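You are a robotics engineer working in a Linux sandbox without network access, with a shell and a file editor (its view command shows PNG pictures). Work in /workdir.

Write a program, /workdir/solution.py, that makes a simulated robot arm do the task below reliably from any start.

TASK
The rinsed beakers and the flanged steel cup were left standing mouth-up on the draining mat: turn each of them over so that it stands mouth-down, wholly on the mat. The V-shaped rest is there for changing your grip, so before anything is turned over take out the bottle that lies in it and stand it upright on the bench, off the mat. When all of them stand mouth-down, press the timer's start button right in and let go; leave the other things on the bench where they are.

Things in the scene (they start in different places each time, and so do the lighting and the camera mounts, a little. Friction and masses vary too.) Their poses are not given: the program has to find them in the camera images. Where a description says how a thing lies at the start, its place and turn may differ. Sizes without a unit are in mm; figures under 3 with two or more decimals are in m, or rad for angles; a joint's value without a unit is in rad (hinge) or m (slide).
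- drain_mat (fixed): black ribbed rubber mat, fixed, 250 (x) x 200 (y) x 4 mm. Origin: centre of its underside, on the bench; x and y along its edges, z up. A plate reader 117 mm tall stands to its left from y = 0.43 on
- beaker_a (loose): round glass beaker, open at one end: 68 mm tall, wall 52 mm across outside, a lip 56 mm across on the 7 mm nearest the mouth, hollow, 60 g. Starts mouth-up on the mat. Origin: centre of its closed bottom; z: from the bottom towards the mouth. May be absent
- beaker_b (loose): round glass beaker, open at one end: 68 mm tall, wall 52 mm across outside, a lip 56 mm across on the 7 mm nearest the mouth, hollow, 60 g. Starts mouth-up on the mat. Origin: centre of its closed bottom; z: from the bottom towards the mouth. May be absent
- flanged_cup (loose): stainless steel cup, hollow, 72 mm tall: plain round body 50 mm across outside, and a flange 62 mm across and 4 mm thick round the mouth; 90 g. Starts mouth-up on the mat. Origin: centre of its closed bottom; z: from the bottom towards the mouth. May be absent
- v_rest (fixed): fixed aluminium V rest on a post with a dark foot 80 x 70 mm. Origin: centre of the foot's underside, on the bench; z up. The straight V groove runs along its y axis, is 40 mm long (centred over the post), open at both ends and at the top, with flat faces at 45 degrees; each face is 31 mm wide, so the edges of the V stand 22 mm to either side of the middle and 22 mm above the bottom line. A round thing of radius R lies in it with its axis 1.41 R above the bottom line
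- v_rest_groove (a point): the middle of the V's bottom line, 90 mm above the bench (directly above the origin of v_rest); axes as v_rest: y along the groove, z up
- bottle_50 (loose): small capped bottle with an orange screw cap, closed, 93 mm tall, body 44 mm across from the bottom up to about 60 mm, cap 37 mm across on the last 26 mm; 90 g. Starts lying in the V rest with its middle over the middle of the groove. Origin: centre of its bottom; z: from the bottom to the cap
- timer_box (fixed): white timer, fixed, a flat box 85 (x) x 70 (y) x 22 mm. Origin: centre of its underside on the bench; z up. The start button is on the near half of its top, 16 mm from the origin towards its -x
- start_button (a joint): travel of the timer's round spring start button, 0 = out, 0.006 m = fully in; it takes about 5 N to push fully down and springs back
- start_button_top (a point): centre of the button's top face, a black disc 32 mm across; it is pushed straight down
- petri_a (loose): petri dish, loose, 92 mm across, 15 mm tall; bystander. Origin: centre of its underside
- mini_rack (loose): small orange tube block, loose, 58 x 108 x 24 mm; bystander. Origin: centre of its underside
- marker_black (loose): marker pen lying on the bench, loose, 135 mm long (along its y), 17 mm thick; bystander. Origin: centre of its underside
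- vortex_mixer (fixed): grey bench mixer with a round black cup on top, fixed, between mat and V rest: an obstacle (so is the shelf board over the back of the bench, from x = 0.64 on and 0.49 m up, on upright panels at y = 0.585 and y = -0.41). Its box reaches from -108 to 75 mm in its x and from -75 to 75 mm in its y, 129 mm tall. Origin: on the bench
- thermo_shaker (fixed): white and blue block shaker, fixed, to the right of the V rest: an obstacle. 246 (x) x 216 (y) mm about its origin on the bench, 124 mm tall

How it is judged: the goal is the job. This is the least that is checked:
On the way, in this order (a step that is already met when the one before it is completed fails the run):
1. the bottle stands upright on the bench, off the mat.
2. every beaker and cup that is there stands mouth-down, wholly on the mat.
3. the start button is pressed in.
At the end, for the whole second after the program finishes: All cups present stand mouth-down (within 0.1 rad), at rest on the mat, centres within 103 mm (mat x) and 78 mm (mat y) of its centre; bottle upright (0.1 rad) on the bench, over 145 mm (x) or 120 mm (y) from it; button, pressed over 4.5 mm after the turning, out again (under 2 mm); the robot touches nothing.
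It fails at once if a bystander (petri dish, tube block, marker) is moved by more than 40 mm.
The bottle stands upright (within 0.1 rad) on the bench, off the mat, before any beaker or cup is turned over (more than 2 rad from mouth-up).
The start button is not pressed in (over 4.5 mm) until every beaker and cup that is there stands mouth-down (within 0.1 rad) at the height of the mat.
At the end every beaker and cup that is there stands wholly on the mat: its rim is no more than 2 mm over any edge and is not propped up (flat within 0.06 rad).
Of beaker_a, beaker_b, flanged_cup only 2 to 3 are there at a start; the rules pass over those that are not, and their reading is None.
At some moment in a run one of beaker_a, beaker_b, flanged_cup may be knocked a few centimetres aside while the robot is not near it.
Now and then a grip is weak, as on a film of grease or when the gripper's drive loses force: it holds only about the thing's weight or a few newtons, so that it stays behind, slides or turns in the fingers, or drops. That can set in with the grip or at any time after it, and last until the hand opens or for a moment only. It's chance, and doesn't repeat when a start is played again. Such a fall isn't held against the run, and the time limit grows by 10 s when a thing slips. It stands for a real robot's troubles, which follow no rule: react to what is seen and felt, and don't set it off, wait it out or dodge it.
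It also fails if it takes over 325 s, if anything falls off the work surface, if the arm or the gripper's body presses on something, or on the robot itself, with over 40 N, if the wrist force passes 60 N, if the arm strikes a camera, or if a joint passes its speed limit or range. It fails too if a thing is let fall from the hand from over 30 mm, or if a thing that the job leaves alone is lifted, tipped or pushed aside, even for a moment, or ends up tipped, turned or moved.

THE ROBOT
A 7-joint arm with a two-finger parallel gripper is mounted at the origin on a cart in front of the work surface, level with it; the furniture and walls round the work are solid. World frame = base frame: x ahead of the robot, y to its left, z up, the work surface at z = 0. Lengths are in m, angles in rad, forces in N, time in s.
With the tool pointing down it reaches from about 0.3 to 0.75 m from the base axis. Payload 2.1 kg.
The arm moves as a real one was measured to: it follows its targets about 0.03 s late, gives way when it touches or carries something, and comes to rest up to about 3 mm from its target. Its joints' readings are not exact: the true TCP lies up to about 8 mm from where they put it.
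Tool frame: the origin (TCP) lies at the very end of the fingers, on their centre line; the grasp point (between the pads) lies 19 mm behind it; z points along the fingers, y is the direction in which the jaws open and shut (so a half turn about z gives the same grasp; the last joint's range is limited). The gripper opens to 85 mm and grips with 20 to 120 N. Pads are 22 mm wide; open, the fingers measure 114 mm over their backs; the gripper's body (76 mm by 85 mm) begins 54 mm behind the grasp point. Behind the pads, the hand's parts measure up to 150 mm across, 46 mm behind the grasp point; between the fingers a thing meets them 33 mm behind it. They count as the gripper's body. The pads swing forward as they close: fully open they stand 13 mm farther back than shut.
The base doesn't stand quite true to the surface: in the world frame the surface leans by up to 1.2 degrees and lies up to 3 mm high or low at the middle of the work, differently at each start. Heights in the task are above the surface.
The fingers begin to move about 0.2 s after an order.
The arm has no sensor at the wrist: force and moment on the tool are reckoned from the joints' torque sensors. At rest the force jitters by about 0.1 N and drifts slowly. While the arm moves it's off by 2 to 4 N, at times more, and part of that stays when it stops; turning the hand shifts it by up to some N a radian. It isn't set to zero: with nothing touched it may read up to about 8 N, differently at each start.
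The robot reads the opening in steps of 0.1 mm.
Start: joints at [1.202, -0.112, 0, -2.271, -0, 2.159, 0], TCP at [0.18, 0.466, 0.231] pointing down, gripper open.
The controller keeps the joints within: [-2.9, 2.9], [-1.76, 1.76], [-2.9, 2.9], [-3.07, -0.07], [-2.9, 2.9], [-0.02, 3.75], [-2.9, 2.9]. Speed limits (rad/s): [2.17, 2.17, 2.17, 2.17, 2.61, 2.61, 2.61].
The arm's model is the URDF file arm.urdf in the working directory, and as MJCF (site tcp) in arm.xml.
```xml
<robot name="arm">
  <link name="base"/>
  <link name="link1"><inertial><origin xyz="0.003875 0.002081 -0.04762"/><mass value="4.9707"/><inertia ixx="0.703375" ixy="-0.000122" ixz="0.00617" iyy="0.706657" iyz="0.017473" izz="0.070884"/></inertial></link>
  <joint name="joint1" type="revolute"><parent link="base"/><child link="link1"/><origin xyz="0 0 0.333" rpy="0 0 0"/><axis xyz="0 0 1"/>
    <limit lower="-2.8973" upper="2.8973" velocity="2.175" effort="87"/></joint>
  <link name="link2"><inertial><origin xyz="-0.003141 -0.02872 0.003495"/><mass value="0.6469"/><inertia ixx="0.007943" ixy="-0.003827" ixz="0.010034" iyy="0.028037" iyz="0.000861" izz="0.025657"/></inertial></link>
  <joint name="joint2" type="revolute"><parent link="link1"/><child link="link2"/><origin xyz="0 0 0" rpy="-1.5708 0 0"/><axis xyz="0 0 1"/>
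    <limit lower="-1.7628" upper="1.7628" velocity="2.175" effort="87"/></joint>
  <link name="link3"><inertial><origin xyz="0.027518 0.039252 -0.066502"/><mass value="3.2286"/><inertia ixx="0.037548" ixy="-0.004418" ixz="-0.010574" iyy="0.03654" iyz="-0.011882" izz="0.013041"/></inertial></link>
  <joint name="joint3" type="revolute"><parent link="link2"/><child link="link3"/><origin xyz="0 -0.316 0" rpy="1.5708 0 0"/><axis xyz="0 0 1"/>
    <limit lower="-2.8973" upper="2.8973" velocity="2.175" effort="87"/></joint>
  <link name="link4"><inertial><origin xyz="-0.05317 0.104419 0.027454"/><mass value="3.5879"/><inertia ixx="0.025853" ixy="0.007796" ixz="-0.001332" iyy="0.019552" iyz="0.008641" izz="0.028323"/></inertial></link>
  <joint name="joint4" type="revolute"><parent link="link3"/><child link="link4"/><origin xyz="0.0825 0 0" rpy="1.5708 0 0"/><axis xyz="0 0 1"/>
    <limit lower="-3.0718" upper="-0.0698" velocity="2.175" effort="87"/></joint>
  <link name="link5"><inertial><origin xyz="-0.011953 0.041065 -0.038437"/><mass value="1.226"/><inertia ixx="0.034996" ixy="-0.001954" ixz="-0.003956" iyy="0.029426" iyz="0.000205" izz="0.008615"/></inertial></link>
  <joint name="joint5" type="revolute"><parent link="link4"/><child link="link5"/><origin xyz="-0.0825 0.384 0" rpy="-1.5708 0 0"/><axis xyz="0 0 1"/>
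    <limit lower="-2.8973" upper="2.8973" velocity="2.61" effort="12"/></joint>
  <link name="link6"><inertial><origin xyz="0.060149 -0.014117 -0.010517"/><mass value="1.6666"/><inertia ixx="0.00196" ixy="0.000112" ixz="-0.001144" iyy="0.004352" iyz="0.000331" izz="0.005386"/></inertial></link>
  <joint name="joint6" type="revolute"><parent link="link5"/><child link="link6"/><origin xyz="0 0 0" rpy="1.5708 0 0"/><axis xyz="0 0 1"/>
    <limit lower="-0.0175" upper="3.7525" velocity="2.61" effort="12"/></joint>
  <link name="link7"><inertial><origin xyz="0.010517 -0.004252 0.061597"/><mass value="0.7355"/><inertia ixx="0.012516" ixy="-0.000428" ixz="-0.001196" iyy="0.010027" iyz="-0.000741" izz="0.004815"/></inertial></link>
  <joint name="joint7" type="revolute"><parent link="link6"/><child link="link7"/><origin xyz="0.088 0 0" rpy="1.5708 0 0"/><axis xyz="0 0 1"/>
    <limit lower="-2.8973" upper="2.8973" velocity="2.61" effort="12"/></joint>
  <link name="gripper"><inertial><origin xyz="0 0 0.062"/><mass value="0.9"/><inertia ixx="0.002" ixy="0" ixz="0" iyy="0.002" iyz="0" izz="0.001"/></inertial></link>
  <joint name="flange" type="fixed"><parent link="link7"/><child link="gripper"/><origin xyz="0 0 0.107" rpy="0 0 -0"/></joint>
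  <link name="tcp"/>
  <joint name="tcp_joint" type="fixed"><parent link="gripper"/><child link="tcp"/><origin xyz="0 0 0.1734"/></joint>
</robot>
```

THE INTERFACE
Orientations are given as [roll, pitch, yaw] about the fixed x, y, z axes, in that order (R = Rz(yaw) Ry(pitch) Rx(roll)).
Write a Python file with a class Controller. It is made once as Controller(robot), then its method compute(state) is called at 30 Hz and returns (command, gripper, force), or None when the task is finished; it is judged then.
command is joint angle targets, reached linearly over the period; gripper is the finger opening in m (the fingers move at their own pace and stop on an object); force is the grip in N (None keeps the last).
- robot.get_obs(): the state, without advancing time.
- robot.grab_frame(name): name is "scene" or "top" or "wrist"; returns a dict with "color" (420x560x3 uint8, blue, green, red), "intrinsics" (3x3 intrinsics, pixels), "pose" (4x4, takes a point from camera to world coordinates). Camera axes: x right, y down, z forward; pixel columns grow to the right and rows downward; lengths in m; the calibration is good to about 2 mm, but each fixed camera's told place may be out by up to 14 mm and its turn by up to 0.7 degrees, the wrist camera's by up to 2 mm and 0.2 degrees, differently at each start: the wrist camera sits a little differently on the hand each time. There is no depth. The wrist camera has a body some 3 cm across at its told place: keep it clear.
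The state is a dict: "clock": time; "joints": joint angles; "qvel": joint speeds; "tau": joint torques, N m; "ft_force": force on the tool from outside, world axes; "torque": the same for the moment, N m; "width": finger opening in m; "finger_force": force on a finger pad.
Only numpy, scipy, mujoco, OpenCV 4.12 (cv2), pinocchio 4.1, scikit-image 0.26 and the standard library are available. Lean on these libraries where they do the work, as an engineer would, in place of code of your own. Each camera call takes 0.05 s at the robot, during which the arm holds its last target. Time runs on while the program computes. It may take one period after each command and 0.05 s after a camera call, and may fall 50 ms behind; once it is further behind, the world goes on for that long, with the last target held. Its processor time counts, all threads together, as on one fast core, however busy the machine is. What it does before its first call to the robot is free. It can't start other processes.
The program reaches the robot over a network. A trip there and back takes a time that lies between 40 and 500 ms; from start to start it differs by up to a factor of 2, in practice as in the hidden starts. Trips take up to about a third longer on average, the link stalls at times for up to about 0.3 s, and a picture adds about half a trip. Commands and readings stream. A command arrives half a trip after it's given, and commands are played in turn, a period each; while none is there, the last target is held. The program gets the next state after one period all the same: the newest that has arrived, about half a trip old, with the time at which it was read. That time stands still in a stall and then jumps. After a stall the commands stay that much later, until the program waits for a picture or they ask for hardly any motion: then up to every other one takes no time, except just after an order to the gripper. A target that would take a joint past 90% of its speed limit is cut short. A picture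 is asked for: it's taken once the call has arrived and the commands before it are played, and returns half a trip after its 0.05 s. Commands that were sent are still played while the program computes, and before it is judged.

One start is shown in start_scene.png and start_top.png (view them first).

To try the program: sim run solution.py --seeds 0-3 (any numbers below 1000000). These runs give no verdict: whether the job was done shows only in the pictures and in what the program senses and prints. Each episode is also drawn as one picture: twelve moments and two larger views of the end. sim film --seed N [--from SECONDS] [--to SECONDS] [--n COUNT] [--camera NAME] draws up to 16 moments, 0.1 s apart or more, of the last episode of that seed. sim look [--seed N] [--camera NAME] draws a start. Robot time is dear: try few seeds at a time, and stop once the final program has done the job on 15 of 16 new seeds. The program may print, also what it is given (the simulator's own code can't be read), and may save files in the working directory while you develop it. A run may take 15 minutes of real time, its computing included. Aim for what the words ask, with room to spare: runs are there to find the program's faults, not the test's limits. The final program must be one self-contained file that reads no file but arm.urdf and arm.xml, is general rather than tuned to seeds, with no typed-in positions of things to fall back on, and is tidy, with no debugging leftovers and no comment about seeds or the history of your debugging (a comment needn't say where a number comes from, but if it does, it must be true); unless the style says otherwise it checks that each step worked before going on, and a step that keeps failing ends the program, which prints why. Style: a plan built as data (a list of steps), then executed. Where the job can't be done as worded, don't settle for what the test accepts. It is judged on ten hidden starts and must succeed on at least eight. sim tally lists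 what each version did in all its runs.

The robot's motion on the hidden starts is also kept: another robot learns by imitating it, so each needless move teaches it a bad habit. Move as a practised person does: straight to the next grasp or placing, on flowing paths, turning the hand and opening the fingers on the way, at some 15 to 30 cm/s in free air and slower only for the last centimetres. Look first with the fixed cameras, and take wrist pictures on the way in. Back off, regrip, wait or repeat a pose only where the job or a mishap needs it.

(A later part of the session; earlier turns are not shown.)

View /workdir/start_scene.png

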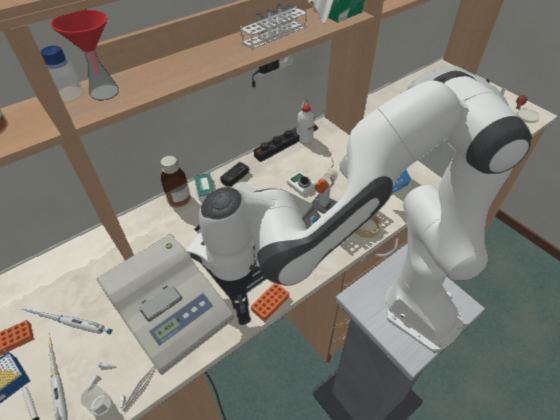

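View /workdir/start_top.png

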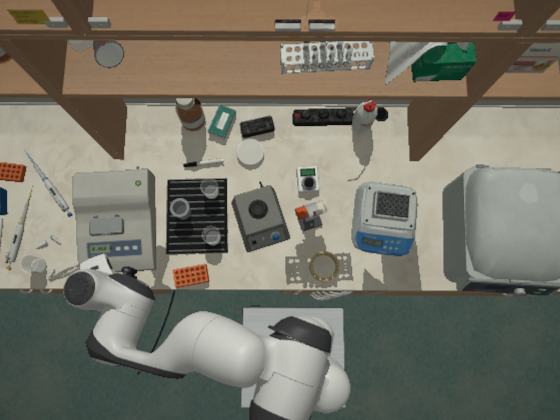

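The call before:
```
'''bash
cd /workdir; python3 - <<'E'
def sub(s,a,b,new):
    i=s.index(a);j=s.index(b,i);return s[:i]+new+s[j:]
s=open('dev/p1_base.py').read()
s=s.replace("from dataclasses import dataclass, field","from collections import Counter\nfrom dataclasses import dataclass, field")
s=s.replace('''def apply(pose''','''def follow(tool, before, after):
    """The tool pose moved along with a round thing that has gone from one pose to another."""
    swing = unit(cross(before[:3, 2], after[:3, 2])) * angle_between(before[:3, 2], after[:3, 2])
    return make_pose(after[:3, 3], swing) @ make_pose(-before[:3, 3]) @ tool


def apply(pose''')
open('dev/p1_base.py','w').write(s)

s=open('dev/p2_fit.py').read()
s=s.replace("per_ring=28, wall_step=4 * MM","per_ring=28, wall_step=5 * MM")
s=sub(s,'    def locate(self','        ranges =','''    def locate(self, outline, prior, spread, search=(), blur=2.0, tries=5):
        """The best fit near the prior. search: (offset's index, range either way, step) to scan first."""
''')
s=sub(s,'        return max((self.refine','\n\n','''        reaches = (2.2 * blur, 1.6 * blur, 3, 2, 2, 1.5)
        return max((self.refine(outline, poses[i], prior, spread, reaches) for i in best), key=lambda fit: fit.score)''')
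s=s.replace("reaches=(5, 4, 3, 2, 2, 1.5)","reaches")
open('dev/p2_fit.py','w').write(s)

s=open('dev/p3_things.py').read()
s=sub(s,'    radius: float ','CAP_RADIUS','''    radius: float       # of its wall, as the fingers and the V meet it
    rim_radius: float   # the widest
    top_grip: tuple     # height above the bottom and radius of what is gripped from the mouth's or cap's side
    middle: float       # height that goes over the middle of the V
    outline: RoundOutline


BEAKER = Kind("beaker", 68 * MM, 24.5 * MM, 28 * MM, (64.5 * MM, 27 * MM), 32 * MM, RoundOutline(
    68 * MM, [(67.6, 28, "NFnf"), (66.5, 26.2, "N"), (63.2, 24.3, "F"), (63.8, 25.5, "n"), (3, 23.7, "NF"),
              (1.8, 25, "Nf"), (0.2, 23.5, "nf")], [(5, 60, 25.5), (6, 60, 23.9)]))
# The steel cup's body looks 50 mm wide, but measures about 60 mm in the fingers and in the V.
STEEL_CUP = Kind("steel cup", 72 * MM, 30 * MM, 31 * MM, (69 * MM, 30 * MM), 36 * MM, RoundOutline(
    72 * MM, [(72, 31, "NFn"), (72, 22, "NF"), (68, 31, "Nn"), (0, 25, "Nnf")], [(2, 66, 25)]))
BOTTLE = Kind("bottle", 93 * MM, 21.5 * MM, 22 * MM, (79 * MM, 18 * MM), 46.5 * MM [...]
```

```text
seed 3: ran (10.4 s, 0.38 s of it while the program computed)
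  peaks : {'wrist_N': 5.35, 'joint_speed': 0.6}
    Traceback (most recent call last):
      File "/workdir/dev/logged.py", line 1795, in compute
        try: out = super().compute(state)
                   ~~~~~~~~~~~~~~~^^^^^^^
      File "/workdir/dev/logged.py", line 1390, in compute
        self.target = next(self.job, None)
                      ~~~~^^^^^^^^^^^^^^^^
      File "/workdir/dev/logged.py", line 1439, in run
        yield from getattr(self, step.action)(step)
      File "/workdir/dev/logged.py", line 1783, in g
        return (yield from f(self, step))
                ^^^^^^^^^^^^^^^^^^^^^^^^
      File "/workdir/dev/logged.py", line 1669, in put
        yield from self.set_down(tool, sure=seen)
      File "/workdir/dev/logged.py", line 1709, in set_down
        self.sight(thing, 9 * MM)
        ~~~~~~~~~~^^^^^^^^^^^^^^^
      File "/workdir/dev/logged.py", line 1480, in sight
        fit = scene.fit_near(view, thing, span)
      File "/workdir/dev/logged.py", line 976, in fit_near
        return view.locate(kind.outline, prior, spread_of((30, 30, height), (1, 1, 1)),
               ~~~~~~~~~~~^^^^^^^^^^^^^^^^^^^^^^^^^^^^^^^^^^^^^^^^^^^^^^^^^^^^^^^^^^^^^
    TypeError: _loc() takes from 4 to 5 positional arguments but 6 were given
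    
    touch T+2.6
seed 4: ran (10.95 s, 0.33 s of it while the program computed)
  peaks : {'wrist_N': 7.14, 'joint_speed': 0.62}
    Traceback (most recent call last):
      File "/workdir/dev/logged.py", line 1795, in compute
        try: out = super().compute(state)
                   ~~~~~~~~~~~~~~~^^^^^^^
      File "/workdir/dev/logged.py", line 1390, in compute
        self.target = next(self.job, None)
                      ~~~~^^^^^^^^^^^^^^^^
      File "/workdir/dev/logged.py", line 1439, in run
        yield from getattr(self, step.action)(step)
      File "/workdir/dev/logged.py", line 1783, in g
        return (yield from f(self, step))
                ^^^^^^^^^^^^^^^^^^^^^^^^
      File "/workdir/dev/logged.py", line 1669, in put
        yield from self.set_down(tool, sure=seen)
      File "/workdir/dev/logged.py", line 1709, in set_down
        self.sight(thing, 9 * MM)
        ~~~~~~~~~~^^^^^^^^^^^^^^^
      File "/workdir/dev/logged.py", line 1480, in sight
        fit = scene.fit_near(view, thing, span)
      File "/workdir/dev/logged.py", line 976, in fit_near
        return view.locate(kind.outline, prior, spread_of((30, 30, height), (1, 1, 1)),
               ~~~~~~~~~~~^^^^^^^^^^^^^^^^^^^^^^^^^^^^^^^^^^^^^^^^^^^^^^^^^^^^^^^^^^^^^
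    TypeError: _loc() takes from 4 to 5 positional arguments but 6 were given
    
    touch T+1.1
seed 5: ran (11.28 s, 0.53 s of it while the program computed)
  peaks : {'wrist_N': 9.98, 'joint_speed': 0.61}
    Traceback (most recent call last):
      File "/workdir/dev/logged.py", line 1795, in compute
        try: out = super().compute(state)
                   ~~~~~~~~~~~~~~~^^^^^^^
      File "/workdir/dev/logged.py", line 1390, in compute
        self.target = next(self.job, None)
                      ~~~~^^^^^^^^^^^^^^^^
      File "/workdir/dev/logged.py", line 1439, in run
        yield from getattr(self, step.action)(step)
      File "/workdir/dev/logged.py", line 1783, in g
        return (yield from f(self, step))
                ^^^^^^^^^^^^^^^^^^^^^^^^
      File "/workdir/dev/logged.py", line 1669, in put
        yield from self.set_down(tool, sure=seen)
      File "/workdir/dev/logged.py", line 1709, in set_down
        self.sight(thing, 9 * MM)
        ~~~~~~~~~~^^^^^^^^^^^^^^^
      File "/workdir/dev/logged.py", line 1480, in sight
        fit = scene.fit_near(view, thing, span)
      File "/workdir/dev/logged.py", line 976, in fit_near
        return view.locate(kind.outline, prior, spread_of((30, 30, height), (1, 1, 1)),
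               ~~~~~~~~~~~^^^^^^^^^^^^^^^^^^^^^^^^^^^^^^^^^^^^^^^^^^^^^^^^^^^^^^^^^^^^^
    TypeError: _loc() takes from 4 to 5 positional arguments but 6 were given
    
    touch T-1.2
seed 6: ran (9.95 s, 0.4 s of it while the program computed)
  peaks : {'wrist_N': 6.3, 'joint_speed': 0.6}
    Traceback (most recent call last):
      File "/workdir/dev/logged.py", line 1795, in compute
        try: out = super().compute(state)
                   ~~~~~~~~~~~~~~~^^^^^^^
      File "/workdir/dev/logged.py", line 1390, in compute
        self.target = next(self.job, None)
                      ~~~~^^^^^^^^^^^^^^^^
      File "/workdir/dev/logged.py", line 1439, in run
        yield from getattr(self, step.action)(step)
      File "/workdir/dev/logged.py", line 1783, in g
        return (yield from f(self, step))
                ^^^^^^^^^^^^^^^^^^^^^^^^
      File "/workdir/dev/logged.py", line 1669, in put
        yield from self.set_down(tool, sure=seen)
      File "/workdir/dev/logged.py", line 1709, in set_down
        self.sight(thing, 9 * MM)
        ~~~~~~~~~~^^^^^^^^^^^^^^^
      File "/workdir/dev/logged.py", line 1480, in sight
        fit = scene.fit_near(view, thing, span)
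      File "/workdir/dev/logged.py", line 976, in fit_near
        return view.locate(kind.outline, prior, spread_of((30, 30, height), (1, 1, 1)),
               ~~~~~~~~~~~^^^^^^^^^^^^^^^^^^^^^^^^^^^^^^^^^^^^^^^^^^^^^^^^^^^^^^^^^^^^^
    TypeError: _loc() takes from 4 to 5 positional arguments but 6 were given
    
    touch T+5.1
seed 3 drawn, picture: /workdir/pics/film_30_3.png
seed 4 drawn, picture: /workdir/pics/film_30_4.png
seed 5 drawn, picture: /workdir/pics/film_30_5.png
seed 6 drawn, picture: /workdir/pics/film_30_6.png
4 run
```

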